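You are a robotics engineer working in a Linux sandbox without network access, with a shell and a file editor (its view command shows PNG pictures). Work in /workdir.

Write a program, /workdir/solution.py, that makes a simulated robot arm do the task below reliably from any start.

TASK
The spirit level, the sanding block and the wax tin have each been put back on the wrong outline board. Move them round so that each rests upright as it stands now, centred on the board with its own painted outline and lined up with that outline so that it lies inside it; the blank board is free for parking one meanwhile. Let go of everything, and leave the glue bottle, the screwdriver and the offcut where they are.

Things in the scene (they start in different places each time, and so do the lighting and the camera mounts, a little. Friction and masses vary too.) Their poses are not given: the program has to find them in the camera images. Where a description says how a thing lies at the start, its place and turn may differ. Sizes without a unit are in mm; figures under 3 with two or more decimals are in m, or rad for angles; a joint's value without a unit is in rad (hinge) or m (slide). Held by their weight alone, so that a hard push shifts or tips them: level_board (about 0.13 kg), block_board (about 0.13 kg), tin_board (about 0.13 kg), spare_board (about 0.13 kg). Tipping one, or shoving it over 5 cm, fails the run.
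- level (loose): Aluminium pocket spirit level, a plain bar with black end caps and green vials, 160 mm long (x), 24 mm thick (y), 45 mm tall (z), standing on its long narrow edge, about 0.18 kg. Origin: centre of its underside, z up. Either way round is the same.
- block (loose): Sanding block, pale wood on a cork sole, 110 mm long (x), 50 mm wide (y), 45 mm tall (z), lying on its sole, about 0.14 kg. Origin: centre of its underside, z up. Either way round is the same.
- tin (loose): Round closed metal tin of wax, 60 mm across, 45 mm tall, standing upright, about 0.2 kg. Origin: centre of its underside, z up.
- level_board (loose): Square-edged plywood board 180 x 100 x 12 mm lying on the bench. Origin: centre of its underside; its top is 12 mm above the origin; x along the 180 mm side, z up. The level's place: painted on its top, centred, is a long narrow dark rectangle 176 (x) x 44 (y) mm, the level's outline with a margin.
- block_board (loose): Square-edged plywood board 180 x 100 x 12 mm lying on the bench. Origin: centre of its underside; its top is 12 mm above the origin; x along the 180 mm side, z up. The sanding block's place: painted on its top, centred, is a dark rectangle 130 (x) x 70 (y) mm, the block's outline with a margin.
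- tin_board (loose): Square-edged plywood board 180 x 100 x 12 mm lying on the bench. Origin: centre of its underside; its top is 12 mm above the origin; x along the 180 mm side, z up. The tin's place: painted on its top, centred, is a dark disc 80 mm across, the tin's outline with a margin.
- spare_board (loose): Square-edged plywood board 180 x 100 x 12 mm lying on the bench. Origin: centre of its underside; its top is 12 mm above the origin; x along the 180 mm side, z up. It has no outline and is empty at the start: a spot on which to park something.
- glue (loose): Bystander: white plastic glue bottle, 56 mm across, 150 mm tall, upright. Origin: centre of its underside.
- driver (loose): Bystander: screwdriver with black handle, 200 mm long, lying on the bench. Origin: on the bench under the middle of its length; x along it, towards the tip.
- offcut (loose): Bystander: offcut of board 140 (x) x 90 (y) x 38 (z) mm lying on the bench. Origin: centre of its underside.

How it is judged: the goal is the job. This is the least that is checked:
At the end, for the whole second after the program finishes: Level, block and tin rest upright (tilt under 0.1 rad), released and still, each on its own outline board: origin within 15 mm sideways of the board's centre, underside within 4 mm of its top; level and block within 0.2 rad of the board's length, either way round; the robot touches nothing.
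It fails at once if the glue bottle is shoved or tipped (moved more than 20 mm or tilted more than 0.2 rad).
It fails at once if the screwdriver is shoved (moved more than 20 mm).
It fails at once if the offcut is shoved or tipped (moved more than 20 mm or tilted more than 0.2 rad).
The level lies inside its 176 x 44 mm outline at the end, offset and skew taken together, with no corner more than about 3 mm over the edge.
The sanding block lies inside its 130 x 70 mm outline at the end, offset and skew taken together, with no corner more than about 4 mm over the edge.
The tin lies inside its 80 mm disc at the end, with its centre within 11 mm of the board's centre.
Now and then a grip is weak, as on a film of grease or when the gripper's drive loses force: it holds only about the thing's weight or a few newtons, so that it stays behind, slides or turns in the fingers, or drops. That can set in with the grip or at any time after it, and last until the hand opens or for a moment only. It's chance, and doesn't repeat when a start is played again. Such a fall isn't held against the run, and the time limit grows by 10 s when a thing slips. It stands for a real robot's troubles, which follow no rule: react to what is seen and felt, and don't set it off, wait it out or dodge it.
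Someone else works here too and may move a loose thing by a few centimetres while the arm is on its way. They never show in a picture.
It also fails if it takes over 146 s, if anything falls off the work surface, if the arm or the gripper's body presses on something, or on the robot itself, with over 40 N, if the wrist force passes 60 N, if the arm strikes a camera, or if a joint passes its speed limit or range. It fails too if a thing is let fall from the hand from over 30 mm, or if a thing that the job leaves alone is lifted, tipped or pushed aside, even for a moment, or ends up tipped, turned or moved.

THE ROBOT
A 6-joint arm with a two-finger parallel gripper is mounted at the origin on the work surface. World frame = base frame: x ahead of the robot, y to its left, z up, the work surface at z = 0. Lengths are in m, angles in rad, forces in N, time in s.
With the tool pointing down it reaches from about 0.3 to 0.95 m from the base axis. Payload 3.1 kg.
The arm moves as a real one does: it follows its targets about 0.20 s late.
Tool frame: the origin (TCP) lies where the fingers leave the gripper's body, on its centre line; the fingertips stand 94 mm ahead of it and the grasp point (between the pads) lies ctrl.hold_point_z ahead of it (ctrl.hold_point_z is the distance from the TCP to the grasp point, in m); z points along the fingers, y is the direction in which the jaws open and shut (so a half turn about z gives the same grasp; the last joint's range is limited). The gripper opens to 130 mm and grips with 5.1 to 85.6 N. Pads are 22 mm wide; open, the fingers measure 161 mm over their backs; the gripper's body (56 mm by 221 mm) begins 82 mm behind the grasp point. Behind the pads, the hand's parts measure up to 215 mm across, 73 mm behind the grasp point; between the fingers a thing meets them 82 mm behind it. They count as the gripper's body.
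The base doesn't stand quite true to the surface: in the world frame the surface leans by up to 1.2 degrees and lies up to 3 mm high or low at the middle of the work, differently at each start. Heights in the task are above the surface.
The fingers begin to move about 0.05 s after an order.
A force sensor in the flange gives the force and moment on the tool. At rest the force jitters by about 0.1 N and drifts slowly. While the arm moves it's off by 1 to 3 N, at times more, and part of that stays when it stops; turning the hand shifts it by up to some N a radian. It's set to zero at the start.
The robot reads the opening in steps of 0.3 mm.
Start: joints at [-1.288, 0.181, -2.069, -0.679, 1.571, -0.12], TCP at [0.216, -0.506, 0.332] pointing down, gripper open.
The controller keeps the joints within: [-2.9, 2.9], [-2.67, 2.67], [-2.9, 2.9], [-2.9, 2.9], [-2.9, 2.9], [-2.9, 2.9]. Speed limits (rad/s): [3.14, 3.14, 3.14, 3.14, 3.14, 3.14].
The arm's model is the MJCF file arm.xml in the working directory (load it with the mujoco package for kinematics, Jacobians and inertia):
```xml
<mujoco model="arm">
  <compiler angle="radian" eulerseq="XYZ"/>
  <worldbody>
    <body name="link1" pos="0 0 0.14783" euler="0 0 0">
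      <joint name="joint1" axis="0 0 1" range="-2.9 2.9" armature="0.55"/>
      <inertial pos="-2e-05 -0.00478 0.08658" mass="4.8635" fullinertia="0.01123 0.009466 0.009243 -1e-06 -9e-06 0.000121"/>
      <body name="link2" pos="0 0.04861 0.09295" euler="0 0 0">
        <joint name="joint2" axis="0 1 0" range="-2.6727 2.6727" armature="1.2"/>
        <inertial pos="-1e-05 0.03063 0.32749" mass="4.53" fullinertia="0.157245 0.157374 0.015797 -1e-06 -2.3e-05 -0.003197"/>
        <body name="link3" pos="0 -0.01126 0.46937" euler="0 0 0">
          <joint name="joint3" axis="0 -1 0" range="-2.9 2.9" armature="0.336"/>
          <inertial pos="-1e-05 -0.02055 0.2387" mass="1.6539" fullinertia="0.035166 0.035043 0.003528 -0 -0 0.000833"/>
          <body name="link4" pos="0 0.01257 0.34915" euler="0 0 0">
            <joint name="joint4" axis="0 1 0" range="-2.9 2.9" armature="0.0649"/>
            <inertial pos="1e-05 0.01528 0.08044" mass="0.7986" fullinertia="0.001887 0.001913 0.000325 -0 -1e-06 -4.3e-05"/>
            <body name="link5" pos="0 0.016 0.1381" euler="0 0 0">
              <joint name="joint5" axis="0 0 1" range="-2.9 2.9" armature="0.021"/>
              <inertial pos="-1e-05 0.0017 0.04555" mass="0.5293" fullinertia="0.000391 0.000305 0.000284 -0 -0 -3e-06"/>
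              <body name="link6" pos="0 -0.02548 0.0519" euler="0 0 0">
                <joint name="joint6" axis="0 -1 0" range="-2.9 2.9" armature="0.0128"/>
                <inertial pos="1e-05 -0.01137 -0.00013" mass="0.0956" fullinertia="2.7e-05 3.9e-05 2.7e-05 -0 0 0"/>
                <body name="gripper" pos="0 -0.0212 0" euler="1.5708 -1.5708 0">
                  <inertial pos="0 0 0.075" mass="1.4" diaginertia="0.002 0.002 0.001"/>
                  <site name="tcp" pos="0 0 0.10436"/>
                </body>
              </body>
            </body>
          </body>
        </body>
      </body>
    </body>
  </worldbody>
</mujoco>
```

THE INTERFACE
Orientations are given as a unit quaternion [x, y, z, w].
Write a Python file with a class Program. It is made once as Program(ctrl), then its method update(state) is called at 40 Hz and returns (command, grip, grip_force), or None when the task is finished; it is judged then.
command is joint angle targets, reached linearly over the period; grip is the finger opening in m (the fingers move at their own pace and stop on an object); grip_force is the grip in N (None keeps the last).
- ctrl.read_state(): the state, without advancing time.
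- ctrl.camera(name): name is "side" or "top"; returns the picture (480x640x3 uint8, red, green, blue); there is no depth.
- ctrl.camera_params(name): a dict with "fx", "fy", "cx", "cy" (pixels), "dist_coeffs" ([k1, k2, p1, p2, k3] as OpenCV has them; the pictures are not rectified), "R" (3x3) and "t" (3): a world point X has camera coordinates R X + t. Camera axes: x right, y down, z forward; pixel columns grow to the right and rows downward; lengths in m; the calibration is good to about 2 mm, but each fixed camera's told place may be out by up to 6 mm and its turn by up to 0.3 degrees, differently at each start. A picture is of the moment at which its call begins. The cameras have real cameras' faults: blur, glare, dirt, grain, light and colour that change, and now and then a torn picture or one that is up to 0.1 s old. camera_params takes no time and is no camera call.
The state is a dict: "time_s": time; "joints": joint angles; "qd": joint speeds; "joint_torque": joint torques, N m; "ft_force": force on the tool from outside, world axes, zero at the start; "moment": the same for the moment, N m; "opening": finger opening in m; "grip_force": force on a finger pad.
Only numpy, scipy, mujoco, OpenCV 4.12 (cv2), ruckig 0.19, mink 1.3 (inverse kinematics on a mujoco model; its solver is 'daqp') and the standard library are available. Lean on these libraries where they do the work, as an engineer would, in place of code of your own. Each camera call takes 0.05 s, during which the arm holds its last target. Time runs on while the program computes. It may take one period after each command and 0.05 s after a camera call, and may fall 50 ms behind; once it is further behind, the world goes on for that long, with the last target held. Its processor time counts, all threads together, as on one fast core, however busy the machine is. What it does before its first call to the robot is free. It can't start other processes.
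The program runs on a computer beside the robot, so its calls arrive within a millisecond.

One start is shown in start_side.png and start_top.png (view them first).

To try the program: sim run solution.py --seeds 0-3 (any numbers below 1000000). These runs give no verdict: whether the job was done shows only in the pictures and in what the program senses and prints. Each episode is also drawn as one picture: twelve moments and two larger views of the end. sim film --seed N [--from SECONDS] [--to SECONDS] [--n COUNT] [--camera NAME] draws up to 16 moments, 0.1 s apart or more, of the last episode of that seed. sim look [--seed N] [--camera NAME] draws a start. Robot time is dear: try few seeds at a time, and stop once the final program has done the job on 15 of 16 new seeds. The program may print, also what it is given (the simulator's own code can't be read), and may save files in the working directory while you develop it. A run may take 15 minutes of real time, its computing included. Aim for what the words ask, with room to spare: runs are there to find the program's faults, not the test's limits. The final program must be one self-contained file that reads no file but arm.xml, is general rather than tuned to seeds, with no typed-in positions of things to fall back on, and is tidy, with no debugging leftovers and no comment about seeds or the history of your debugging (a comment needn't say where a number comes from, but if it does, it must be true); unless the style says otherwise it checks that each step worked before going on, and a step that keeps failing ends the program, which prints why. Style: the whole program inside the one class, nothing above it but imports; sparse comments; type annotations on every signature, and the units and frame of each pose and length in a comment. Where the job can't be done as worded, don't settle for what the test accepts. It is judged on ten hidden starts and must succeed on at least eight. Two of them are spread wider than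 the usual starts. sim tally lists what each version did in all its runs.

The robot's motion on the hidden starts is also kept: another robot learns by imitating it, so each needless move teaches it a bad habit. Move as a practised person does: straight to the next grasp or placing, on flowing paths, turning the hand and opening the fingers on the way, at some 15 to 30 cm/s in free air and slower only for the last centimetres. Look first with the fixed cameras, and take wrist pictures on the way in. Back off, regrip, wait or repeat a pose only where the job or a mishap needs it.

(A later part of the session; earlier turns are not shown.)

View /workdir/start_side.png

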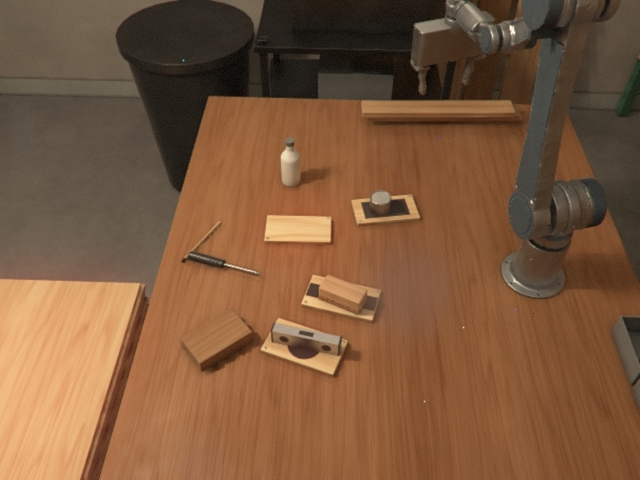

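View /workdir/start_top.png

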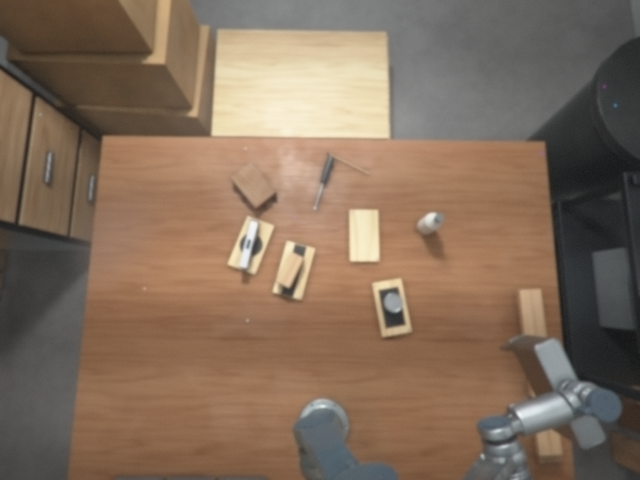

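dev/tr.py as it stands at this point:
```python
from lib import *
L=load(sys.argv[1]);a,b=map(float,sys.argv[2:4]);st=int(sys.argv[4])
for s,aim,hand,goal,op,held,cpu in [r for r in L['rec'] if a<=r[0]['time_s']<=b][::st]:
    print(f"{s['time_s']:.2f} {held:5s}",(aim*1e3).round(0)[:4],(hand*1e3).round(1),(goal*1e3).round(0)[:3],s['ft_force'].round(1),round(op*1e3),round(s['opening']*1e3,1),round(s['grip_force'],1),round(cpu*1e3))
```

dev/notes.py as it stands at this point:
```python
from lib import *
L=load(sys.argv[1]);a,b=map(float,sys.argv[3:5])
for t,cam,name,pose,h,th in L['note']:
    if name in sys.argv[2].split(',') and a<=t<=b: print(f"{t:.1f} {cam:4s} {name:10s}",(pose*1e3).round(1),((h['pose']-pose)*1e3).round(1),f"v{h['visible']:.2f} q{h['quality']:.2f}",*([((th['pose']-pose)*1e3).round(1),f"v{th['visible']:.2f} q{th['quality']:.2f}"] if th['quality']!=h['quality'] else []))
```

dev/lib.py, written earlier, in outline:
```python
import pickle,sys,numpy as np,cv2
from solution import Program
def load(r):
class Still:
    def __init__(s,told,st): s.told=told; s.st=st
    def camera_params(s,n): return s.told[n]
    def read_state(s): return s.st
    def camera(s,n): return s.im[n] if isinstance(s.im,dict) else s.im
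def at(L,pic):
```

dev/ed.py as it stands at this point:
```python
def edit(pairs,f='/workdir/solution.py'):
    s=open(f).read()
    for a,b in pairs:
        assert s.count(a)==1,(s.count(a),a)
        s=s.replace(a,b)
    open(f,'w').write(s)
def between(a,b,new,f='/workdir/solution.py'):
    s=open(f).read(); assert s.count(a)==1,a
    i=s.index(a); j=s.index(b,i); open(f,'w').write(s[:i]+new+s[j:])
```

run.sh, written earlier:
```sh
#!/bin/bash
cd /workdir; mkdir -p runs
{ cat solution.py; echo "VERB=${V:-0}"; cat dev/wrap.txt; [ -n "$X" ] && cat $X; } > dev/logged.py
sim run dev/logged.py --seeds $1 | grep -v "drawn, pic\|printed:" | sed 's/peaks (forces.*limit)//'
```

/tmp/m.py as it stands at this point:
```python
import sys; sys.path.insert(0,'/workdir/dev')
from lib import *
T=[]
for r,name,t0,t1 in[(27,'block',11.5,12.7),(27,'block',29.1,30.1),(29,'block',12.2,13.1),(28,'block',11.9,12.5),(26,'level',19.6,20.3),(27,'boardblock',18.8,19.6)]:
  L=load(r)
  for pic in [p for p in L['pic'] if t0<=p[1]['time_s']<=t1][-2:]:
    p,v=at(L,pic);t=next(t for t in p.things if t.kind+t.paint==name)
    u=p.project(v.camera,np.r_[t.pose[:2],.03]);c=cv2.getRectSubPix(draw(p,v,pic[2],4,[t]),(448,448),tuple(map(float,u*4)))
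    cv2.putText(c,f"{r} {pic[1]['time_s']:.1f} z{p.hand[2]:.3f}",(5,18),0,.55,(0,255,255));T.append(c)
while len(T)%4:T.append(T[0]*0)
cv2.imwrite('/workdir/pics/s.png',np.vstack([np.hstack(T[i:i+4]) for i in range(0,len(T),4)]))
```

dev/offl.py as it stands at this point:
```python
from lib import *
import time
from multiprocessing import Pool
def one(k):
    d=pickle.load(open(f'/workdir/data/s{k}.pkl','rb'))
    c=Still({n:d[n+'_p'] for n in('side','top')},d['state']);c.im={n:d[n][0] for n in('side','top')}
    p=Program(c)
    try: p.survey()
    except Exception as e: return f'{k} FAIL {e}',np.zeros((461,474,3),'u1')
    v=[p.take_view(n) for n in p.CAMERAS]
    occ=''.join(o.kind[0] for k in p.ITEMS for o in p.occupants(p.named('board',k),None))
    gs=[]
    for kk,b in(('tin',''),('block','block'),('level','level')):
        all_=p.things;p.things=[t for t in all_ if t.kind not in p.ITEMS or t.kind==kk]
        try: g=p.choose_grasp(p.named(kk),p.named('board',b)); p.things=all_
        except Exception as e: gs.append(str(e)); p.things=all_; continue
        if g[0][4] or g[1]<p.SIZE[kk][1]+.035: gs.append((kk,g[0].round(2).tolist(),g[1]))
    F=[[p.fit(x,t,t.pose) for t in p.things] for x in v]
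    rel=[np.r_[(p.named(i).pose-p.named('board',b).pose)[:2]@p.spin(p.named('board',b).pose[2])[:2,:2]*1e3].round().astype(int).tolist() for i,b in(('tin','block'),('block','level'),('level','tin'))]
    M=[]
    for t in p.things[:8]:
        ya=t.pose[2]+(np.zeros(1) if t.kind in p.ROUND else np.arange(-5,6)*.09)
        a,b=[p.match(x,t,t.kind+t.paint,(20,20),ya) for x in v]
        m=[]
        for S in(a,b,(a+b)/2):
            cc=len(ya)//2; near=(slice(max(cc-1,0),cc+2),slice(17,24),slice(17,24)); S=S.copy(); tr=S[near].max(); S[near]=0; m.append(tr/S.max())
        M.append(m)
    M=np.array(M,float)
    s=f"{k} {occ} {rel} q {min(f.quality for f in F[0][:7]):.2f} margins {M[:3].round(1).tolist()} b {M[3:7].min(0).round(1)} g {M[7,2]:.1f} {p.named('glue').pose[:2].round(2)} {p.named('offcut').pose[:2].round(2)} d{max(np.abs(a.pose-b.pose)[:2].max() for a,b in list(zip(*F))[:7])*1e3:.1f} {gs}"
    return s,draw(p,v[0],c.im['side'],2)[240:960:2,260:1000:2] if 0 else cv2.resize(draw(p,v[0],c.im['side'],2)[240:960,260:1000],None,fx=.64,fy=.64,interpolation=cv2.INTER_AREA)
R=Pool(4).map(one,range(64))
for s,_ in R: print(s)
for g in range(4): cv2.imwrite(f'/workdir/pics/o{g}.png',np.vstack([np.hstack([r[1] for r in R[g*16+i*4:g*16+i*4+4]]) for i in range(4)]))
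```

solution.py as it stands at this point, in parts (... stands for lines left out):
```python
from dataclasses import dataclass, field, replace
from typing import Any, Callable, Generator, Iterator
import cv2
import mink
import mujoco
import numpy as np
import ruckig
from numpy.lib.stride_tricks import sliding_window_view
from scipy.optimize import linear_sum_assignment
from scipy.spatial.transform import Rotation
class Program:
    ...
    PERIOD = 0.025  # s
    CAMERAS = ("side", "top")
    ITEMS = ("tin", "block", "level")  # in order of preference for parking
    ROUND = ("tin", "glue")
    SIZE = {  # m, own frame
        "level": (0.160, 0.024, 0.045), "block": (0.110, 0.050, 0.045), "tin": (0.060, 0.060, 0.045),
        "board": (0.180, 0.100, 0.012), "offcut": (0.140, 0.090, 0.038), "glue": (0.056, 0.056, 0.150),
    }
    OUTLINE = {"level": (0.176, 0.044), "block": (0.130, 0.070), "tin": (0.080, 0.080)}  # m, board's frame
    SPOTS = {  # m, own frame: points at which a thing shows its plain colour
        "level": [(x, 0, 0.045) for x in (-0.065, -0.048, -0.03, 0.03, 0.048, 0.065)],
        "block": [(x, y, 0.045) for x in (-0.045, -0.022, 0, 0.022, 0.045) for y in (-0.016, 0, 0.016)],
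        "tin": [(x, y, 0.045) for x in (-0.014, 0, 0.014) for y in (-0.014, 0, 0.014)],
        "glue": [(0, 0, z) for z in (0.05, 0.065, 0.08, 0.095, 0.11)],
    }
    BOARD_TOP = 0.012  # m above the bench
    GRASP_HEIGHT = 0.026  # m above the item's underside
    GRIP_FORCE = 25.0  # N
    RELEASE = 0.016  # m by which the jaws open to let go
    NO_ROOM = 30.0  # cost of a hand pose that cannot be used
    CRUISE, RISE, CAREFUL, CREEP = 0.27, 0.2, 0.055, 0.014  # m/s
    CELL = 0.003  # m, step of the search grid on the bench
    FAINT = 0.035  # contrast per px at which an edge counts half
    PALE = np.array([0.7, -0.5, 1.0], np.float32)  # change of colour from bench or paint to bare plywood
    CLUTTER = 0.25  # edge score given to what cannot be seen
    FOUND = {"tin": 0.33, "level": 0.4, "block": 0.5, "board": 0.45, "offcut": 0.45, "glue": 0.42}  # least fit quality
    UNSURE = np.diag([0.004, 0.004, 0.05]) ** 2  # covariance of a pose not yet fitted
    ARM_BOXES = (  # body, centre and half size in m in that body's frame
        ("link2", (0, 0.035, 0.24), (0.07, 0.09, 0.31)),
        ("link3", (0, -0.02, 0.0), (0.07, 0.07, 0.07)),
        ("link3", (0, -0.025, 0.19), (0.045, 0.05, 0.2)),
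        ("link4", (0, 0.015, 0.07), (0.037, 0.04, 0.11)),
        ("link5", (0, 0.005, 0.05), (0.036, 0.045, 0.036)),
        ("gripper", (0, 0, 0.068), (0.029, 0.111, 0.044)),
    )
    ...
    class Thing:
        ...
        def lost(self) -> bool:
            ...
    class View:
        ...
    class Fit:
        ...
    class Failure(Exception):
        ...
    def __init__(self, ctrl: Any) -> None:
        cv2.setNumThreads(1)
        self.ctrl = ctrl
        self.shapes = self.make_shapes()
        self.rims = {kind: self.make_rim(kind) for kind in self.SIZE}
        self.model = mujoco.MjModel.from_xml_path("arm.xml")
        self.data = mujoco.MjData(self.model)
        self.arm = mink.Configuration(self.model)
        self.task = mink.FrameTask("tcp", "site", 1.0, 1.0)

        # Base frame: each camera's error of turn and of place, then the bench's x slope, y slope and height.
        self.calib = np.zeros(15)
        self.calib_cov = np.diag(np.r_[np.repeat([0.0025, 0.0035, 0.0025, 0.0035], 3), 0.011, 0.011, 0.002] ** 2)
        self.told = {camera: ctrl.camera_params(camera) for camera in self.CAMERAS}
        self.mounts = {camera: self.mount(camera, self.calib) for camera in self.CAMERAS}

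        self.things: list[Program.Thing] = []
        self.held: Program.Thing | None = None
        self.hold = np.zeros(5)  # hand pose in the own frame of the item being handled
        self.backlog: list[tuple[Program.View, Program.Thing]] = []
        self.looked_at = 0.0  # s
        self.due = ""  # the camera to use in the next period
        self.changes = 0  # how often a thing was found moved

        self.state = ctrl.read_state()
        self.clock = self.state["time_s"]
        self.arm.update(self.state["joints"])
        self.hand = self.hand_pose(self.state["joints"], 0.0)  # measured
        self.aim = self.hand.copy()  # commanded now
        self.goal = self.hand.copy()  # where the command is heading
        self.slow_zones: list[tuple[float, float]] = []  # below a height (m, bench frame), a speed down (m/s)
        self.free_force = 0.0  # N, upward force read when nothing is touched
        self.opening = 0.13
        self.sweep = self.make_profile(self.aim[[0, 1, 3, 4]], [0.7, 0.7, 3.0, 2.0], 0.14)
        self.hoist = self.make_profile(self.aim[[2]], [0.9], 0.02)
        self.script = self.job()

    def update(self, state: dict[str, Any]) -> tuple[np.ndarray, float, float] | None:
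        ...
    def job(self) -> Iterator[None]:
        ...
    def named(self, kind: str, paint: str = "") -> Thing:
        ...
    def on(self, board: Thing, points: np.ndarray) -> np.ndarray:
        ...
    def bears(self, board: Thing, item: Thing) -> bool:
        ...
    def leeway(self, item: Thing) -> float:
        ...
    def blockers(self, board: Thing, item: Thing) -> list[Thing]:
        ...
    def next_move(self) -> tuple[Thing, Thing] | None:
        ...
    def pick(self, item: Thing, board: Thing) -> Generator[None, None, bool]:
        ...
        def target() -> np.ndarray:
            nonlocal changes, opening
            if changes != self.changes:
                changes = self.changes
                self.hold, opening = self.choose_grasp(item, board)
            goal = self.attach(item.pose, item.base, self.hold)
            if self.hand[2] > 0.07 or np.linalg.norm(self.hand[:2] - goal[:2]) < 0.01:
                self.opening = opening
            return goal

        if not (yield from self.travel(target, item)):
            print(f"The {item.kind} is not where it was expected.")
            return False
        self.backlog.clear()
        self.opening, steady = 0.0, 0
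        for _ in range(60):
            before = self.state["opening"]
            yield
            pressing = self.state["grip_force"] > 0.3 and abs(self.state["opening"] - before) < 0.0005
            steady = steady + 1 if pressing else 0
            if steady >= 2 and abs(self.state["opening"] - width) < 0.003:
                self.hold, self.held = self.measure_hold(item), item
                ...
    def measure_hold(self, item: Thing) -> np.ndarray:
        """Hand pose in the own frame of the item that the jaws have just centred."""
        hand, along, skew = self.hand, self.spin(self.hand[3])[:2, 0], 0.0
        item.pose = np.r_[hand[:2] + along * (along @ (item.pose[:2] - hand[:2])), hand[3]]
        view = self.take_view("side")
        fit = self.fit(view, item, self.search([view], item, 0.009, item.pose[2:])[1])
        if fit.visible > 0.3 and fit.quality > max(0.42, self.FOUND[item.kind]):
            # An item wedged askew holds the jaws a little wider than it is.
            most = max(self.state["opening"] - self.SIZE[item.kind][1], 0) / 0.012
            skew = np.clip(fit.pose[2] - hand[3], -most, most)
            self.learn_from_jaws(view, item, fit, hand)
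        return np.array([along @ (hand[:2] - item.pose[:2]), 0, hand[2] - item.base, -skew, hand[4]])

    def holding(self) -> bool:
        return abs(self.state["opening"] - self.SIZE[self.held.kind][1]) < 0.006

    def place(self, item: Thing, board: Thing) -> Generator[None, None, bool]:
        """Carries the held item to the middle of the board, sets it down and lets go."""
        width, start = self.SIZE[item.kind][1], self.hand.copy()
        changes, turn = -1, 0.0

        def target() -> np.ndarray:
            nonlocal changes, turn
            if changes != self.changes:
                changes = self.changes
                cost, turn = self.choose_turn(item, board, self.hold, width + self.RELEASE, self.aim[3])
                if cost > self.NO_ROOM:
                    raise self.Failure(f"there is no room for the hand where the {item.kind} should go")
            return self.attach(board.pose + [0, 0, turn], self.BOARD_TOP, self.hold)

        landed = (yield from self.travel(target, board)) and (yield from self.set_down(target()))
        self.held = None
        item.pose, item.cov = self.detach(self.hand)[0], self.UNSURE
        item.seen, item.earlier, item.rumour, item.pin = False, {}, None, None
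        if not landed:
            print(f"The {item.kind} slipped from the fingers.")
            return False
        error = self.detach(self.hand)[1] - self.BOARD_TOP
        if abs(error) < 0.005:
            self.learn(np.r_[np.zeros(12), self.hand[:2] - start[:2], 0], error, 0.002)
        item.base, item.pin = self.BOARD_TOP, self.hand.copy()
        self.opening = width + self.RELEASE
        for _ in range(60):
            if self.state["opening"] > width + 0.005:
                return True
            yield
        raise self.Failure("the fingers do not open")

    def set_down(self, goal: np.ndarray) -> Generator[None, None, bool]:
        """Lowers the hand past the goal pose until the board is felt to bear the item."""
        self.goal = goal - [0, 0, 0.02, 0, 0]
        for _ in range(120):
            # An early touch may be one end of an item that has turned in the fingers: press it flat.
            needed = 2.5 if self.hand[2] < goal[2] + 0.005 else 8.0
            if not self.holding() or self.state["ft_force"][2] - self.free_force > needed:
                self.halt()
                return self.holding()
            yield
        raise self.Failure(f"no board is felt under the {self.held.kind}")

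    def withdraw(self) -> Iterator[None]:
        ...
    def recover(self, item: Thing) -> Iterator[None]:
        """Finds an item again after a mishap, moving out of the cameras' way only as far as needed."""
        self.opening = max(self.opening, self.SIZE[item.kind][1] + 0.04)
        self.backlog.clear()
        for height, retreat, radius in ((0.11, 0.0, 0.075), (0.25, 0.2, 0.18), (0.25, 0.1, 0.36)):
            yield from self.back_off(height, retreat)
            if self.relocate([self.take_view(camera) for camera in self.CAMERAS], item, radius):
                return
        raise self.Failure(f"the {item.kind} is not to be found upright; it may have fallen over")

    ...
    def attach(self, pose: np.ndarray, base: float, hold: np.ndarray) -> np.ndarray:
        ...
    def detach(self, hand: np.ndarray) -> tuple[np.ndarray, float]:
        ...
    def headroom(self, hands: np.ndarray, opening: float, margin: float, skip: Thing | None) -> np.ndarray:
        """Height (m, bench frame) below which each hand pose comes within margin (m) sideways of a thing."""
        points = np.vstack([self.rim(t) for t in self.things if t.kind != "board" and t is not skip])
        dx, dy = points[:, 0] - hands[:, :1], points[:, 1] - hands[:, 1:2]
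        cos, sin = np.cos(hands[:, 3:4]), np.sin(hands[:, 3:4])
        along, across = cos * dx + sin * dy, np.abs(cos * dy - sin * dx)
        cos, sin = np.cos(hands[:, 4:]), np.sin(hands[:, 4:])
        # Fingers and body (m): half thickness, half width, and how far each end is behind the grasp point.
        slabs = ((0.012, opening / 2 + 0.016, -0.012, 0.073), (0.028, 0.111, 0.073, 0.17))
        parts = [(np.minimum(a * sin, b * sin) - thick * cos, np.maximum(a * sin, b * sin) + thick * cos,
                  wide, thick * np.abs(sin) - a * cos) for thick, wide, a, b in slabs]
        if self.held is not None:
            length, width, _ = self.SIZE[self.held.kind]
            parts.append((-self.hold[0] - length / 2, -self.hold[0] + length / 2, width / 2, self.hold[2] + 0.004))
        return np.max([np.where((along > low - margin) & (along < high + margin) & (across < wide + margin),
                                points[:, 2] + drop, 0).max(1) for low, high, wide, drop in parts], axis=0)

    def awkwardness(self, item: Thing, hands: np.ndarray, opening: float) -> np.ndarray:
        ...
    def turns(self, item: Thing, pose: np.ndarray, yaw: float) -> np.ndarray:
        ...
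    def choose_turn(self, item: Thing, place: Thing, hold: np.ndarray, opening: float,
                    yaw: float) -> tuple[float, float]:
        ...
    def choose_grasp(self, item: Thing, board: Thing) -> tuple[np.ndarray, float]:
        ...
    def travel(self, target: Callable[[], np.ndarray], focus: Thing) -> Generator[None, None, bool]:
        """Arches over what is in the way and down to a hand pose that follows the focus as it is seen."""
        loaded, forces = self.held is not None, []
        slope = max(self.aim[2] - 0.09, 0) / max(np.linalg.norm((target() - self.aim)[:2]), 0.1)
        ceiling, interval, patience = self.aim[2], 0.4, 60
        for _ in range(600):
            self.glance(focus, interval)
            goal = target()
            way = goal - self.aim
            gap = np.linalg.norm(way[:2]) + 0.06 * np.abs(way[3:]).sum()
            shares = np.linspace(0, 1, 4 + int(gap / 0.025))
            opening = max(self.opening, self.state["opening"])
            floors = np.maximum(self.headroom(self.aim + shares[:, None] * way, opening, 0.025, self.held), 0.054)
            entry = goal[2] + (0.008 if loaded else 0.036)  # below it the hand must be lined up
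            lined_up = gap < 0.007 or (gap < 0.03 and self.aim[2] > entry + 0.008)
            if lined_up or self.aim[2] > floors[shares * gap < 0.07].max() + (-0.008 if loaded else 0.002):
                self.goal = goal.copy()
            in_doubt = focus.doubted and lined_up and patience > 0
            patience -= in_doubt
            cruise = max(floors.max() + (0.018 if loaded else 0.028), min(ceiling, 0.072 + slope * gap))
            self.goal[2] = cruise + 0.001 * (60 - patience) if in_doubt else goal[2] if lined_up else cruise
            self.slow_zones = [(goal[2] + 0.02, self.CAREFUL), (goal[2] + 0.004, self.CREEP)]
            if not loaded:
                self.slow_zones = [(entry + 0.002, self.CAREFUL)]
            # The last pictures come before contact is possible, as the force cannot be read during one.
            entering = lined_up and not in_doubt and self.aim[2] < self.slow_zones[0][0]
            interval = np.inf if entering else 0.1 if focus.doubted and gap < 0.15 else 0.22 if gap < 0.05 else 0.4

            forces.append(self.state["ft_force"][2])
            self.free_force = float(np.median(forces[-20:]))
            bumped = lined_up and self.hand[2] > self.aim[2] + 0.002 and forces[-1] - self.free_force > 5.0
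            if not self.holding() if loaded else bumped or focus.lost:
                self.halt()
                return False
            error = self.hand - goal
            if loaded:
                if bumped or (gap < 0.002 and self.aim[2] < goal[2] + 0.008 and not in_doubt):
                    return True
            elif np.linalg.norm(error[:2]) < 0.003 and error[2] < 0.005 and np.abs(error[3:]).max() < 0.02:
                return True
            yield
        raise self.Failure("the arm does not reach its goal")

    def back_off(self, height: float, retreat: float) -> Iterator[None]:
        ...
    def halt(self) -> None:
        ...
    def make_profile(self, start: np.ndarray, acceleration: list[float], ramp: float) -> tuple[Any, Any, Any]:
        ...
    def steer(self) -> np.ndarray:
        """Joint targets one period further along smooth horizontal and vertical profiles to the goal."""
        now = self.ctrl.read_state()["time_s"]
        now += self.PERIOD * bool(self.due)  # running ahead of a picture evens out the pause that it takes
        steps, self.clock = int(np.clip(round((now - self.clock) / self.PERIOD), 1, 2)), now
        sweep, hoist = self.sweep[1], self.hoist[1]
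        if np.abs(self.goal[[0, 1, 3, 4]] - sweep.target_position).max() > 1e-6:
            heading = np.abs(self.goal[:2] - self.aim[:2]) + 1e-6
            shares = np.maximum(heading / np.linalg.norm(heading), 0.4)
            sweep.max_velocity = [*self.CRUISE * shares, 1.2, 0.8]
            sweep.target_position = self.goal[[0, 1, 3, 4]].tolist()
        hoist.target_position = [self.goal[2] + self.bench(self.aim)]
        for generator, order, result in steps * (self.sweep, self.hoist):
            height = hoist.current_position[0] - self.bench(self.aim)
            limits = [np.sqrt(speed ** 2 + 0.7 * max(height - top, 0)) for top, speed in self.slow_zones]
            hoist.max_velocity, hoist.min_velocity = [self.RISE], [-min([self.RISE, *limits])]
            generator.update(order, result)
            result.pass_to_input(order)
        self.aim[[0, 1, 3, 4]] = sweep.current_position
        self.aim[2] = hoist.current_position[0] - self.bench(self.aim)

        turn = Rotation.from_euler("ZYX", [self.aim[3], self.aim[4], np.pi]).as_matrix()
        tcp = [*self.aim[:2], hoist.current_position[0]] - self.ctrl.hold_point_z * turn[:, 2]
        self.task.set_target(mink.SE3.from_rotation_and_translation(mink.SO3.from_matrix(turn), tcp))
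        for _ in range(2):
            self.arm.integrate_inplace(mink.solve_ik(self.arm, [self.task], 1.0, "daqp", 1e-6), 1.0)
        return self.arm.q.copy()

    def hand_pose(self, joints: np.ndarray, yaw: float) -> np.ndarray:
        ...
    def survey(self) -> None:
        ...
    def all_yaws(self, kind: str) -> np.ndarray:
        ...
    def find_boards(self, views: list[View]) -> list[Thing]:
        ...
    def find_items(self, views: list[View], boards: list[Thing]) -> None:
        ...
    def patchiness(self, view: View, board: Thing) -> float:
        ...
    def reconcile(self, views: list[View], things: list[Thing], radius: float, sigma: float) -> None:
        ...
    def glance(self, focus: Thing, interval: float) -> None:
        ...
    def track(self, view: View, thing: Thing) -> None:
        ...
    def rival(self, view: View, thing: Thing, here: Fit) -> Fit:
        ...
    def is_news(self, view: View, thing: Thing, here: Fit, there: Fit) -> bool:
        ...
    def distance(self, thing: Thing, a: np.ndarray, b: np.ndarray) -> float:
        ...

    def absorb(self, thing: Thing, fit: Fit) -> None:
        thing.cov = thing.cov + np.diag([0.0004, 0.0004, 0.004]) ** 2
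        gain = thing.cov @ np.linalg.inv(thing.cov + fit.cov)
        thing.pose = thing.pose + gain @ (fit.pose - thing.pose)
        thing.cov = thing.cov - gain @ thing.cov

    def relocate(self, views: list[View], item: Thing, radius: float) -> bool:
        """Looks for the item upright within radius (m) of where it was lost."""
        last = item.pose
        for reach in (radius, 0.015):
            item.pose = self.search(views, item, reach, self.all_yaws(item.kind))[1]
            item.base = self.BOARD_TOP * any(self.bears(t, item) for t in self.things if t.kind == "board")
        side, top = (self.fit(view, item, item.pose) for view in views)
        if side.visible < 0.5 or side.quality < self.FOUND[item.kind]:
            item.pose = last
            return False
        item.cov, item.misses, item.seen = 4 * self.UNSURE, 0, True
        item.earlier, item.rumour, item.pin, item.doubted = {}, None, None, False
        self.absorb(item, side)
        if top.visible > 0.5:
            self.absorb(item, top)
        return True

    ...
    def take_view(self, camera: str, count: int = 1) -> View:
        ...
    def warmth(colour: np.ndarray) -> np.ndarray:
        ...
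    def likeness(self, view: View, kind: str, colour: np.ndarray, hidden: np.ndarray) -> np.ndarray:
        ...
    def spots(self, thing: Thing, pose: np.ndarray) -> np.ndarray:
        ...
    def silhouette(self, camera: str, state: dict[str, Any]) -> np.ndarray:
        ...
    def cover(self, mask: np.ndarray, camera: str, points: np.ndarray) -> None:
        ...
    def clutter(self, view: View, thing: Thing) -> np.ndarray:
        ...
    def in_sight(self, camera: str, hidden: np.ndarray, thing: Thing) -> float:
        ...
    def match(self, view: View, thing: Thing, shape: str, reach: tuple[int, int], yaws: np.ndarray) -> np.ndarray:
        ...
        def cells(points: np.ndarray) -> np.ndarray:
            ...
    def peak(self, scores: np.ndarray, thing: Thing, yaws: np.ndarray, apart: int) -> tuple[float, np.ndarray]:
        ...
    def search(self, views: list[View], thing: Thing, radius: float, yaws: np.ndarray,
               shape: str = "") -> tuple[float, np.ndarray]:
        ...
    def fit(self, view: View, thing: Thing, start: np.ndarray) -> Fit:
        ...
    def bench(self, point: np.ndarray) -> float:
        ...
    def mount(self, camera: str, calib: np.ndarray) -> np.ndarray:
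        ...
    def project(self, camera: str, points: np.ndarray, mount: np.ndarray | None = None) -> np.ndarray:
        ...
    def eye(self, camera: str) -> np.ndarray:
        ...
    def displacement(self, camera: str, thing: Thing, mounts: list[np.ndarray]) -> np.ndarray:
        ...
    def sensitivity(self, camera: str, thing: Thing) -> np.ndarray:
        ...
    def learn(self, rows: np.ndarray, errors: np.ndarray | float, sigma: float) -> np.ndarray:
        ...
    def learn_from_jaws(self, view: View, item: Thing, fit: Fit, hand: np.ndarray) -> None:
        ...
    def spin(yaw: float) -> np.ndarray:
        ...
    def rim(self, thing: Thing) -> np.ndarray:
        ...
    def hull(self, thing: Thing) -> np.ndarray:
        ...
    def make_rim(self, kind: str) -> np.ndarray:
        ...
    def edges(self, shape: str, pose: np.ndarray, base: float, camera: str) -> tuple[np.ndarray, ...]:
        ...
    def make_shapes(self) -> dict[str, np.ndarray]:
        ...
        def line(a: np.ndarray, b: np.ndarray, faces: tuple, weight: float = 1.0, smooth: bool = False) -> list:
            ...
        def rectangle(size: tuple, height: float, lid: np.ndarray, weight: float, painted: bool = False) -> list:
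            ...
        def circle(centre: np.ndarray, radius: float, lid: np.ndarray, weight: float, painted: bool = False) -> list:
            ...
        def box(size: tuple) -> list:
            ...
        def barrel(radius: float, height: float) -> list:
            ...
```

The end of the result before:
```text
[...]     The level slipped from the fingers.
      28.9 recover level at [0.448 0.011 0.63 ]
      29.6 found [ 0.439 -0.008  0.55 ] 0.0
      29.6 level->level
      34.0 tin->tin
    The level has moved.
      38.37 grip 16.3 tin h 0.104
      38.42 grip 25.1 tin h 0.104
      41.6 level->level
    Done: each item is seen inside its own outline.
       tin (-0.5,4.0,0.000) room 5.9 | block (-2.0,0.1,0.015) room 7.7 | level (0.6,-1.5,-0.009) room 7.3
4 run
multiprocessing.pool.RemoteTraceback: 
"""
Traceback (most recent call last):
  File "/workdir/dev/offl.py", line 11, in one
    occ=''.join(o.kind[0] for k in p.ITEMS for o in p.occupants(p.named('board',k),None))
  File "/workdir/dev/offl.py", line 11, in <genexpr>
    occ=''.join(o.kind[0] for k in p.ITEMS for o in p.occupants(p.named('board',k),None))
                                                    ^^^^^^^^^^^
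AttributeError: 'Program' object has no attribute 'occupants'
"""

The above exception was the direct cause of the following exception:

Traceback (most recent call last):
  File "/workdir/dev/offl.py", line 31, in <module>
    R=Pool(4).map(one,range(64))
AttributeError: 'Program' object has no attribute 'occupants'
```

```bash
cd /workdir; sed -i "s/p.occupants(p.named('board',k),None)/p.blockers(p.named('board',k),p.named(k))/" dev/offl.py; python dev/tr.py 34 23.5 30 16; python dev/notes.py 34 block 23 28 | head;  cat > /tmp/m.py <<'E'
import sys; sys.path.insert(0,'/workdir/dev')
from lib import *
T=[]
for r,name,t0,t1 in[(35,'block',19.3,24),(33,'block',17.3,19.9),(34,'block',21.5,23.6)]:
  L=load(r)
  for pic in [p for p in L['pic'] if t0<=p[1]['time_s']<=t1][-6 if r==35 else -3:]:
    p,v=at(L,pic);t=next(t for t in p.things if t.kind+t.paint==name)
    f=p.fit(v,t,p.search([v],t,.06,p.all_yaws(name))[1]);t.pose=f.pose
    u=p.project(v.camera,np.r_[t.pose[:2],.03]);c=cv2.getRectSubPix(draw(p,v,pic[2],4,[t]),(448,448),tuple(map(float,u*4)))
    cv2.putText(c,f"{r} {pic[1]['time_s']:.1f} v{f.visible:.2f} q{f.quality:.2f} b{t.base}",(5,18),0,.55,(0,255,255));T.append(c)
while len(T)%4:T.append(T[0]*0)
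cv2.imwrite('/workdir/pics/s.png',np.vstack([np.hstack(T[i:i+4]) for i in range(0,len(T),4)]))
E
python /tmp/m.py
```

View /workdir/pics/s.png

```text
23.62       [ 299.  -29.  248. -560.] [ 301.   -29.   249.1 -560.2   -1.4] [343. -35. 152.] [ 0.4 -0.5  0.9] 98 89.9 0.0 1
24.12       [ 343.  -34.  159. -635.] [ 325.8  -32.2  201.8 -601.4    0.4] [343. -35.  31.] [ 0.3 -0.2 -0.5] 98 98.0 0.0 5
24.62       [ 343.  -35.   75. -645.] [ 343.8  -36.3  104.6 -645.7    2.8] [343. -35.  31.] [ 0.1  0.7 -0.5] 98 98.0 0.0 5
25.02       [ 343.  -35.   52. -647.] [ 342.6  -36.3   64.2 -650.1    2.1] [343. -35.  31.] [ 0.2 -0.9  1.3] 98 98.0 0.0 1
25.42       [ 343.  -35.   31. -647.] [ 347.7  -37.3   42.1 -650.3   -3.1] [343. -35.  31.] [-1.   0.5  1. ] 98 98.0 0.0 1
25.82       [ 343.  -35.   31. -647.] [ 348.5  -36.1   32.1 -648.    -1.9] [343. -35.  31.] [-0.2  0.4  0.1] 98 98.0 0.0 1
26.22       [ 343.  -35.   31. -647.] [ 348.8  -35.6   31.7 -646.8   -2.3] [343. -35.  31.] [-0.2 -0.3  0.5] 98 98.0 0.0 1
26.62       [ 343.  -35.   31. -647.] [ 348.8  -35.6   31.7 -646.8   -2.2] [343. -35.  31.] [ 0.1 -0.2  0.4] 98 98.0 0.0 2
27.02       [ 343.  -35.   31. -647.] [ 348.7  -35.6   31.7 -646.8   -2.2] [343. -35.  31.] [-0.1 -0.2  0.3] 98 98.0 0.0 1
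27.42       [ 343.  -35.   31. -647.] [ 348.7  -35.6   31.7 -646.8   -2.2] [343. -35.  31.] [ 0.4 -0.3  0.5] 98 98.0 0.0 1
27.82       [ 343.  -35.   31. -647.] [ 348.7  -35.6   31.7 -646.8   -2.2] [343. -35.  31.] [ 0.2 -0.3  0. ] 98 98.0 0.0 1
28.22       [ 343.  -35.   31. -647.] [ 348.7  -35.6   31.7 -646.8   -2.2] [343. -35.  31.] [ 0.2 -0.2  0.2] 98 98.0 0.0 1
28.62       [ 343.  -35.   31. -647.] [ 348.7  -35.6   31.7 -646.8   -2.2] [343. -35.  31.] [ 0.3 -0.4  0.4] 98 98.0 0.0 1
29.02       [ 343.  -35.   31. -647.] [ 348.7  -35.6   31.7 -646.8   -2.2] [343. -35.  31.] [-0.1 -0.   0.5] 98 98.0 0.0 1
29.42       [ 343.  -35.   31. -647.] [ 348.7  -35.6   31.7 -646.8   -2.2] [343. -35.  31.] [-0.1 -0.4  0.1] 98 98.0 0.0 1
29.82       [ 343.  -35.   31. -647.] [ 348.7  -35.6   31.7 -646.8   -2.1] [343. -35.  31.] [ 0.3 -0.3  0.4] 98 98.0 0.0 1
23.8 side block      [ 343.2  -35.  -639.2] [-0.4 -0.  -5.6] v1.00 q0.58
24.0 side block      [ 343.   -35.  -642.2] [-0.1 -0.  -3.4] v1.00 q0.58
24.3 side block      [ 343.   -35.  -643.4] [ 0.1  0.1 -1.8] v1.00 q0.58
24.5 side block      [ 343.   -34.9 -643.9] [ -0.8   0.6 -15.6] v0.87 q0.56
```

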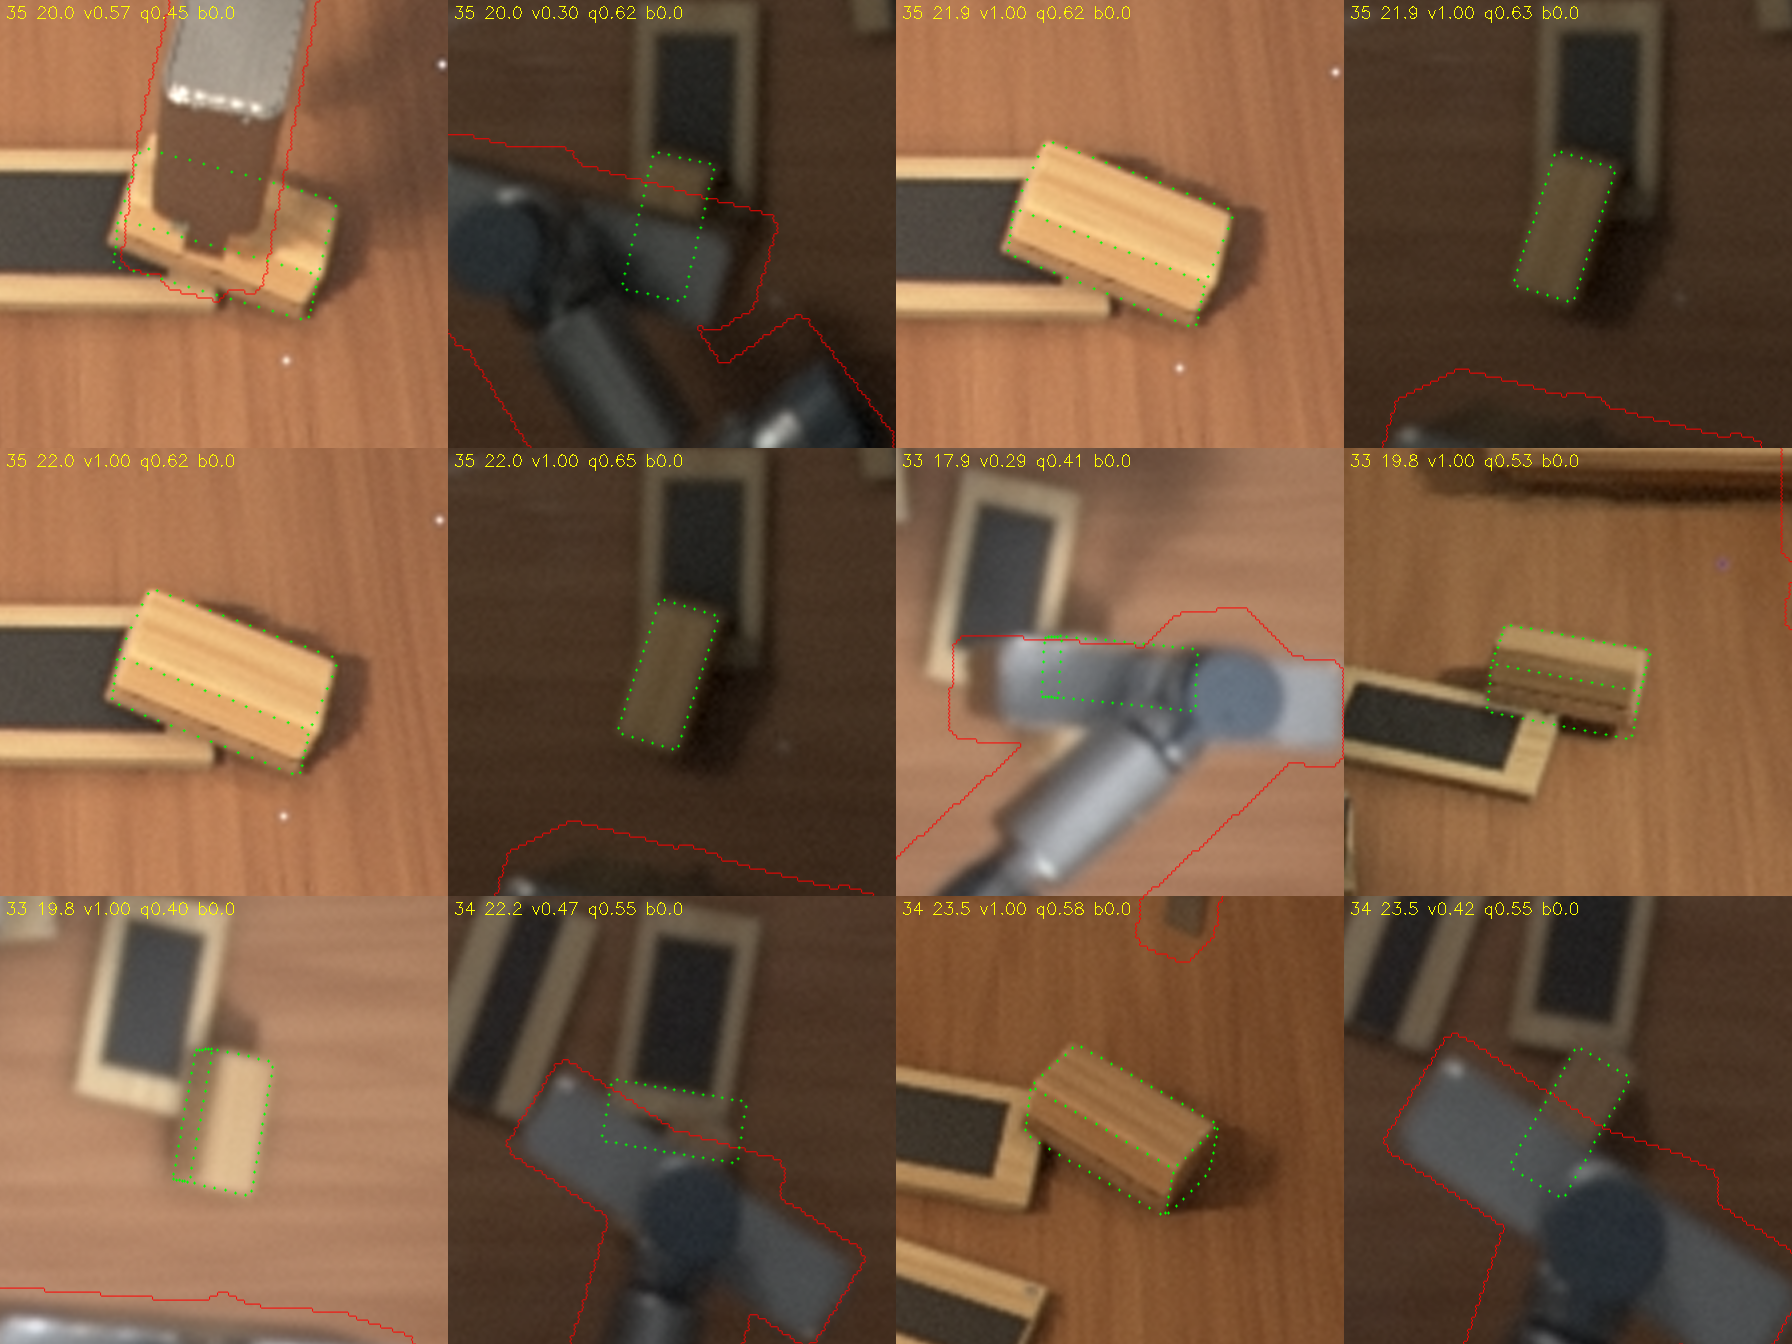

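```bash
cd /workdir; cat > /tmp/j.py <<'E'
import sys; sys.path.insert(0,'/workdir/dev')
from lib import *
L=load(34)
for r in [r for r in L['rec'] if 24.5<r[0]['time_s']<27][::10]: print(r[0]['joints'].round(3),r[0]['joint_torque'].round(1),(r[1]*1e3).round(0))
p,_=at(L,L['pic'][-1])
import mink
for rr in(.45,.4,.36,.343,.32,.3):
  for z in (.1,.038,.031):
    p.arm.update(np.array([0,.6,-2.5,-1.5,1.57,0]))
    turn=np.diag([1,-1,-1.]);p.task.set_target(mink.SE3.from_rotation_and_translation(mink.SO3.from_matrix(turn),np.array([rr,0,z+.0821])))
    for _ in range(30): p.arm.integrate_inplace(mink.solve_ik(p.arm,[p.task],1.,'daqp',1e-6),1.)
    print(rr,z,p.arm.q.round(2),p.hand_pose(p.arm.q,0).round(3))
E
python /tmp/j.py; sim film --seed 112 --from 23 --to 27 --n 4
```

```text
[-0.296  0.199 -2.779 -1.406  1.572  0.346] [ 1.9 -8.9  3.6 -5.7  0.2  0.3] [ 343.  -35.   83. -644.   -0.]
[-0.298  0.491 -2.858 -1.776  1.57   0.351] [  2.3 -16.   -1.   -5.7   0.2   0.3] [ 343.  -35.   63. -647.   -0.]
[-0.298  0.632 -2.887 -1.946  1.57   0.352] [  2.2 -15.7  -2.9  -5.7   0.2   0.3] [ 343.  -35.   49. -647.   -0.]
[-0.297  0.734 -2.892 -2.059  1.57   0.354] [  2.1 -16.6  -4.6  -5.5   0.2   0.3] [ 343.  -35.   35. -647.   -0.]
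[-0.295  0.816 -2.894 -2.142  1.57   0.355] [  2.3 -19.5  -5.9  -5.6   0.2   0.3] [ 343.  -35.   31. -647.   -0.]
[-0.292  0.839 -2.897 -2.167  1.571  0.356] [  2.  -18.2  -9.   -5.7   0.2   0.3] [ 343.  -35.   31. -647.   -0.]
[-0.291  0.842 -2.897 -2.17   1.571  0.356] [  2.1 -17.9 -13.1  -5.5   0.2   0.3] [ 343.  -35.   31. -647.   -0.]
[-0.291  0.842 -2.897 -2.171  1.571  0.356] [  2.  -17.9 -17.3  -5.6   0.3   0.3] [ 343.  -35.   31. -647.   -0.]
[-0.291  0.842 -2.897 -2.171  1.571  0.356] [  1.8 -17.9 -21.3  -5.6   0.3   0.3] [ 343.  -35.   31. -647.   -0.]
[-0.291  0.842 -2.897 -2.171  1.571  0.356] [  1.7 -17.9 -25.3  -5.5   0.2   0.3] [ 343.  -35.   31. -647.   -0.]
0.45 0.1 [-0.15  0.39 -2.53 -1.35  1.57 -0.15] [ 0.45 -0.    0.1  -0.   -0.  ]
0.45 0.038 [-0.15  0.63 -2.57 -1.63  1.57 -0.15] [ 0.45  -0.     0.038 -0.    -0.   ]
0.45 0.031 [-0.15  0.66 -2.58 -1.66  1.57 -0.15] [ 0.45  -0.     0.031 -0.     0.   ]
0.4 0.1 [-0.17  0.36 -2.67 -1.46  1.57 -0.17] [ 0.4 -0.   0.1 -0.  -0. ]
0.4 0.038 [-0.17  0.67 -2.72 -1.82  1.57 -0.17] [ 0.4    0.     0.038 -0.     0.   ]
0.4 0.031 [-0.17  0.7  -2.73 -1.86  1.57 -0.17] [ 0.4    0.     0.031 -0.     0.   ]
0.36 0.1 [-0.18  0.35 -2.78 -1.56  1.57 -0.18] [ 0.36 -0.    0.1  -0.   -0.  ]
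0.36 0.038 [-0.18  0.75 -2.86 -2.04  1.57 -0.18] [ 0.36   0.     0.038 -0.     0.   ]
0.36 0.031 [-0.18  0.8  -2.86 -2.09  1.57 -0.18] [ 0.36   0.     0.031 -0.     0.   ]
0.343 0.1 [-0.19  0.35 -2.83 -1.61  1.57 -0.19] [ 0.343 -0.     0.1   -0.    -0.   ]
0.343 0.038 [-0.19  0.8  -2.9  -2.12  1.57 -0.19] [0.348 0.    0.039 0.    0.001]
0.343 0.031 [-0.19  0.84 -2.9  -2.17  1.57 -0.19] [0.349 0.    0.032 0.    0.001]
0.32 0.1 [-0.21  0.36 -2.9  -1.69  1.57 -0.21] [0.321 0.    0.101 0.    0.   ]
0.32 0.038 [-0.19  0.76 -2.9  -2.08  1.57 -0.19] [0.345 0.    0.044 0.    0.005]
0.32 0.031 [-0.19  0.81 -2.9  -2.13  1.57 -0.19] [0.347 0.    0.036 0.    0.005]
0.3 0.1 [-0.21  0.27 -2.9  -1.6   1.57 -0.21] [0.311 0.    0.11  0.    0.004]
0.3 0.038 [-0.19  0.71 -2.9  -2.03  1.57 -0.19] [0.342 0.    0.051 0.    0.009]
0.3 0.031 [-0.19  0.77 -2.9  -2.09  1.57 -0.19] [0.345 0.    0.042 0.    0.009]
picture: /workdir/pics/part_0_112.png
```

```bash
cd /workdir; cat > /tmp/e8.py <<'E'
import sys; sys.path.insert(0,'/workdir/dev')
from ed import *
edit([
('''        """Height (m, bench frame) below which each hand pose comes within margin (m) sideways of a thing."""''',
 '''        """Least height (m, bench frame) of each hand pose that is in reach and margin (m) sideways of things."""'''),
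("""        return np.max([np.where((along > low - margin) & (along < high + margin) & (across < wide + margin),
                                points[:, 2] + drop, 0).max(1) for low, high, wide, drop in parts], axis=0)
""","""        floors = [np.where((along > low - margin) & (along < high + margin) & (across < wide + margin),
                           points[:, 2] + drop, 0).max(1) for low, high, wide, drop in parts]
        # The elbow's limit keeps the wrist out of a ball round the shoulder.
        wrist = np.linalg.norm(hands[:, :2] + 0.21 * sin * np.c_[np.cos(hands[:, 3]), np.sin(hands[:, 3])], axis=1)
        depth = np.sqrt(np.maximum(0.17 ** 2 - (wrist - 0.195) ** 2, 0))
        return np.max([*floors, (0.03 + depth) * (depth > 0)], axis=0)
"""),
("""        self.task = mink.FrameTask("tcp", "site", 1.0, 1.0)
""","""        self.task = mink.FrameTask("tcp", "site", 1.0, 1.0)
        self.limits = [mink.ConfigurationLimit(self.model, min_distance_from_limits=0.02)]
"""),
("""            self.arm.integrate_inplace(mink.solve_ik(self.arm, [self.task], 1.0, "daqp", 1e-6), 1.0)
""","""            step = mink.solve_ik(self.arm, [self.task], 1.0, "daqp", 1e-6, limits=self.limits)
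            self.arm.integrate_inplace(step, 1.0)
"""),
("""            if steady >= 2 and abs(self.state["opening"] - width) < 0.003:
""","""            if steady >= 2 and self.grips(item):
"""),
("""    def holding(self) -> bool:
        return abs(self.state["opening"] - self.SIZE[self.held.kind][1]) < 0.006
""","""    def grips(self, item: Thing) -> bool:
        return -0.003 < self.state["opening"] - self.SIZE[item.kind][1] < 0.012
"""),
("            if not self.holding() if loaded else bumped or focus.lost:\n","            if (not self.grips(self.held)) if loaded else (bumped or focus.lost):\n"),
("            if not self.holding() or self","            if not self.grips(self.held) or self"),
("                return self.holding()\n","                return self.grips(self.held)\n"),
("""        item.base, item.pin = self.BOARD_TOP, self.hand.copy()
        self.opening = width + self.RELEASE
        for _ in range(60):
            if self.state["opening"] > width + 0.005:
""","""        item.base, gripped = self.BOARD_TOP, self.state["opening"]
        if gripped < width + 0.001:
            item.pin = self.hand.copy()
        self.opening = gripped + self.RELEASE
        for _ in range(60):
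            if self.state["opening"] > gripped + 0.005:
"""),
("""            most = max(self.state["opening"] - self.SIZE[item.kind][1], 0) / 0.012
            skew = np.clip(fit.pose[2] - hand[3], -most, most)
            self.learn_from_jaws(view, item, fit, hand)
""","""            excess = max(self.state["opening"] - self.SIZE[item.kind][1], 0)
            skew = np.clip(fit.pose[2] - hand[3], -excess / 0.012, excess / 0.012)
            if excess < 0.001 and item.base == self.BOARD_TOP:
                self.learn_from_jaws(view, item, fit, hand)
"""),
])
between("        last = item.pose\n","        item.cov, item.misses",'''        last, options = item.pose, []
        rough = self.search(views, item, radius, self.all_yaws(item.kind))[1]
        for base in (0.0, self.BOARD_TOP):
            item.pose, item.base = rough, base
            item.pose = self.search(views, item, 0.018, self.all_yaws(item.kind))[1]
            side, top = (self.fit(view, item, item.pose) for view in views)
            borne = any(self.bears(t, item) for t in self.things if t.kind == "board") == (base > 0)
            options.append((side.quality + top.quality * top.visible + 0.15 * borne, item.pose, base, side, top))
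        _, item.pose, item.base, side, top = max(options, key=lambda option: option[0])
        if side.visible < 0.5 or side.quality < leniency * self.FOUND[item.kind]:
            item.pose = last
            return False
''')
edit([
("item: Thing, radius: float) -> bool:","item: Thing, radius: float, leniency: float) -> bool:"),
("""        for height, retreat, radius in ((0.11, 0.0, 0.075), (0.25, 0.2, 0.18), (0.25, 0.1, 0.36)):
""","""        stages = ((0.11, 0.0, 0.075, 1.0), (0.25, 0.2, 0.18, 1.0), (0.25, 0.1, 0.36, 1.0), (0.25, 0.0, 0.12, 0.85))
        for height, retreat, radius, leniency in stages:
"""),
("in self.CAMERAS], item, radius):","in self.CAMERAS], item, radius, leniency):"),
])
E
python /tmp/e8.py;  OMP_NUM_THREADS=1 python dev/offl.py > /tmp/o.txt; grep -c " ltb " /tmp/o.txt; grep -o " q [0-9.]*" /tmp/o.txt | sort | head -3;  grep -o " g [0-9.]*" /tmp/o.txt | sort | head -2; grep -o " d[0-9.]* .*" /tmp/o.txt | sort -k1.3n | tail -4; grep "(\|room" /tmp/o.txt | grep -o "^[0-9]*\| d[0-9].*"; X=dev/x_drop.txt dev/run.sh 112-114 | grep -v "^        at\|grip 0.0\|slipped"
```

```text
64
 q 0.41
 q 0.42
 q 0.46
 g 1.2
 g 1.3
 d2.9 []
 d3.8 []
 d4.1 []
 d5.7 []
32
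 d1.6 [('block', [-0.02, 0.0, 0.03, 0.0, -0.7], 0.098), ('level', [0.02, 0.0, 0.03, 0.0, 0.7], 0.07200000000000001)]
seed 112: ran (44.12 s, 1.19 s of it while the program computed)
  : {'wrist_N': 6.67, 'joint_speed': 0.42}
    runs/r039
      8.4 DROP tin [-151.   -3.    8.   18.    0.] [ 0.336 -0.339  0.046 -1.144 -0.002]
      8.6 recover tin at [ 0.334 -0.338 -1.143]
      9.2 found [ 0.329 -0.34   0.   ] 0.0
      9.2 block->block
      15.6 DROP block [-105.  -20.    8. -238.    0.] [ 0.379 -0.06   0.047 -0.412 -0.002]
      15.8 recover block at [ 0.378 -0.06  -0.414]
      17.9 found [ 0.367 -0.064 -0.582] 0.0
      17.9 block->block
      22.6 level->level
      29.4 DROP level [-130.   -7.    8.   97.    0.] [ 0.364  0.1    0.047 -0.249 -0.002]
      29.6 recover level at [ 0.362  0.101 -0.248]
      30.3 found [ 0.356  0.097 -0.318] 0.0
      30.3 level->level
      33.9 tin->tin
    Done: each item is seen inside its own outline.
       tin (3.5,-3.3,0.000) room 5.2 | block (-0.5,1.6,0.043) room 6.0 | level (0.7,-1.8,0.008) room 7.2
seed 113: ran (44.27 s, 1.17 s of it while the program computed)
  : {'wrist_N': 13.8, 'joint_speed': 0.42}
    runs/r038
      8.4 DROP tin [-128.   -1.    8.  -35.    0.] [ 0.495  0.143  0.047 -1.204 -0.002]
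      8.6 recover tin at [ 0.493  0.144 -1.204]
      9.2 found [0.503 0.146 0.   ] 0.0
      9.2 block->block
      17.1 DROP block [-105.  -19.    8. -214.    0.] [ 0.376 -0.352  0.047 -0.441 -0.001]
      17.3 recover block at [ 0.376 -0.352 -0.441]
      17.9 found [ 0.364 -0.36  -0.616] 0.0
      17.9 block->block
      21.8 level->level
      25.62 grip 20.0 level h 0.093
      28.9 DROP level [-151.  -13.    8.  -30.    0.] [ 0.262  0.372  0.046  0.055 -0.   ]
      29.1 recover level at [0.26  0.371 0.051]
      31.5 found [ 0.257  0.372 -0.008] 0.012
      31.5 level->level
      35.8 tin->tin
    Done: each item is seen inside its own outline.
       tin (5.0,-0.0,0.000) room 5.0 | block (-2.3,0.1,-0.101) room 4.5 | level (1.9,-1.6,0.017) room 5.9
seed 114: ran (52.13 s, 1.16 s of it while the program computed)
  : {'wrist_N': 5.8, 'joint_speed': 0.38}
    runs/r037
      11.2 DROP tin [-87. -11.   8. 211.   0.] [ 0.461 -0.437  0.047 -0.958 -0.   ]
      11.4 recover tin at [ 0.461 -0.437 -0.957]
      12.1 found [ 0.437 -0.455  0.   ] 0.0
      12.1 block->block
      19.1 DROP block [-120.  -18.    8.  -54.    0.] [ 0.33   0.298  0.047 -0.048 -0.001]
      19.3 recover block at [ 0.329  0.297 -0.048]
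      21.7 found [ 0.323  0.288 -0.194] 0.0
      21.7 block->block
      26.1 level->level
      32.8 DROP level [-168.   -1.    8.  170.    0.] [0.447 0.148 0.046 0.309 0.   ]
      33.0 recover level at [0.444 0.148 0.311]
      33.6 found [0.44  0.14  0.278] 0.0
      33.6 level->level
      37.4 tin->tin
    The tin has moved.
      46.3 tin->tin
    Done: each item is seen inside its own outline.
       tin (-1.3,2.2,0.000) room 7.4 | block (0.5,-2.9,0.070) room 3.3 | level (4.7,-1.6,0.029) room 3.0
3 run
```

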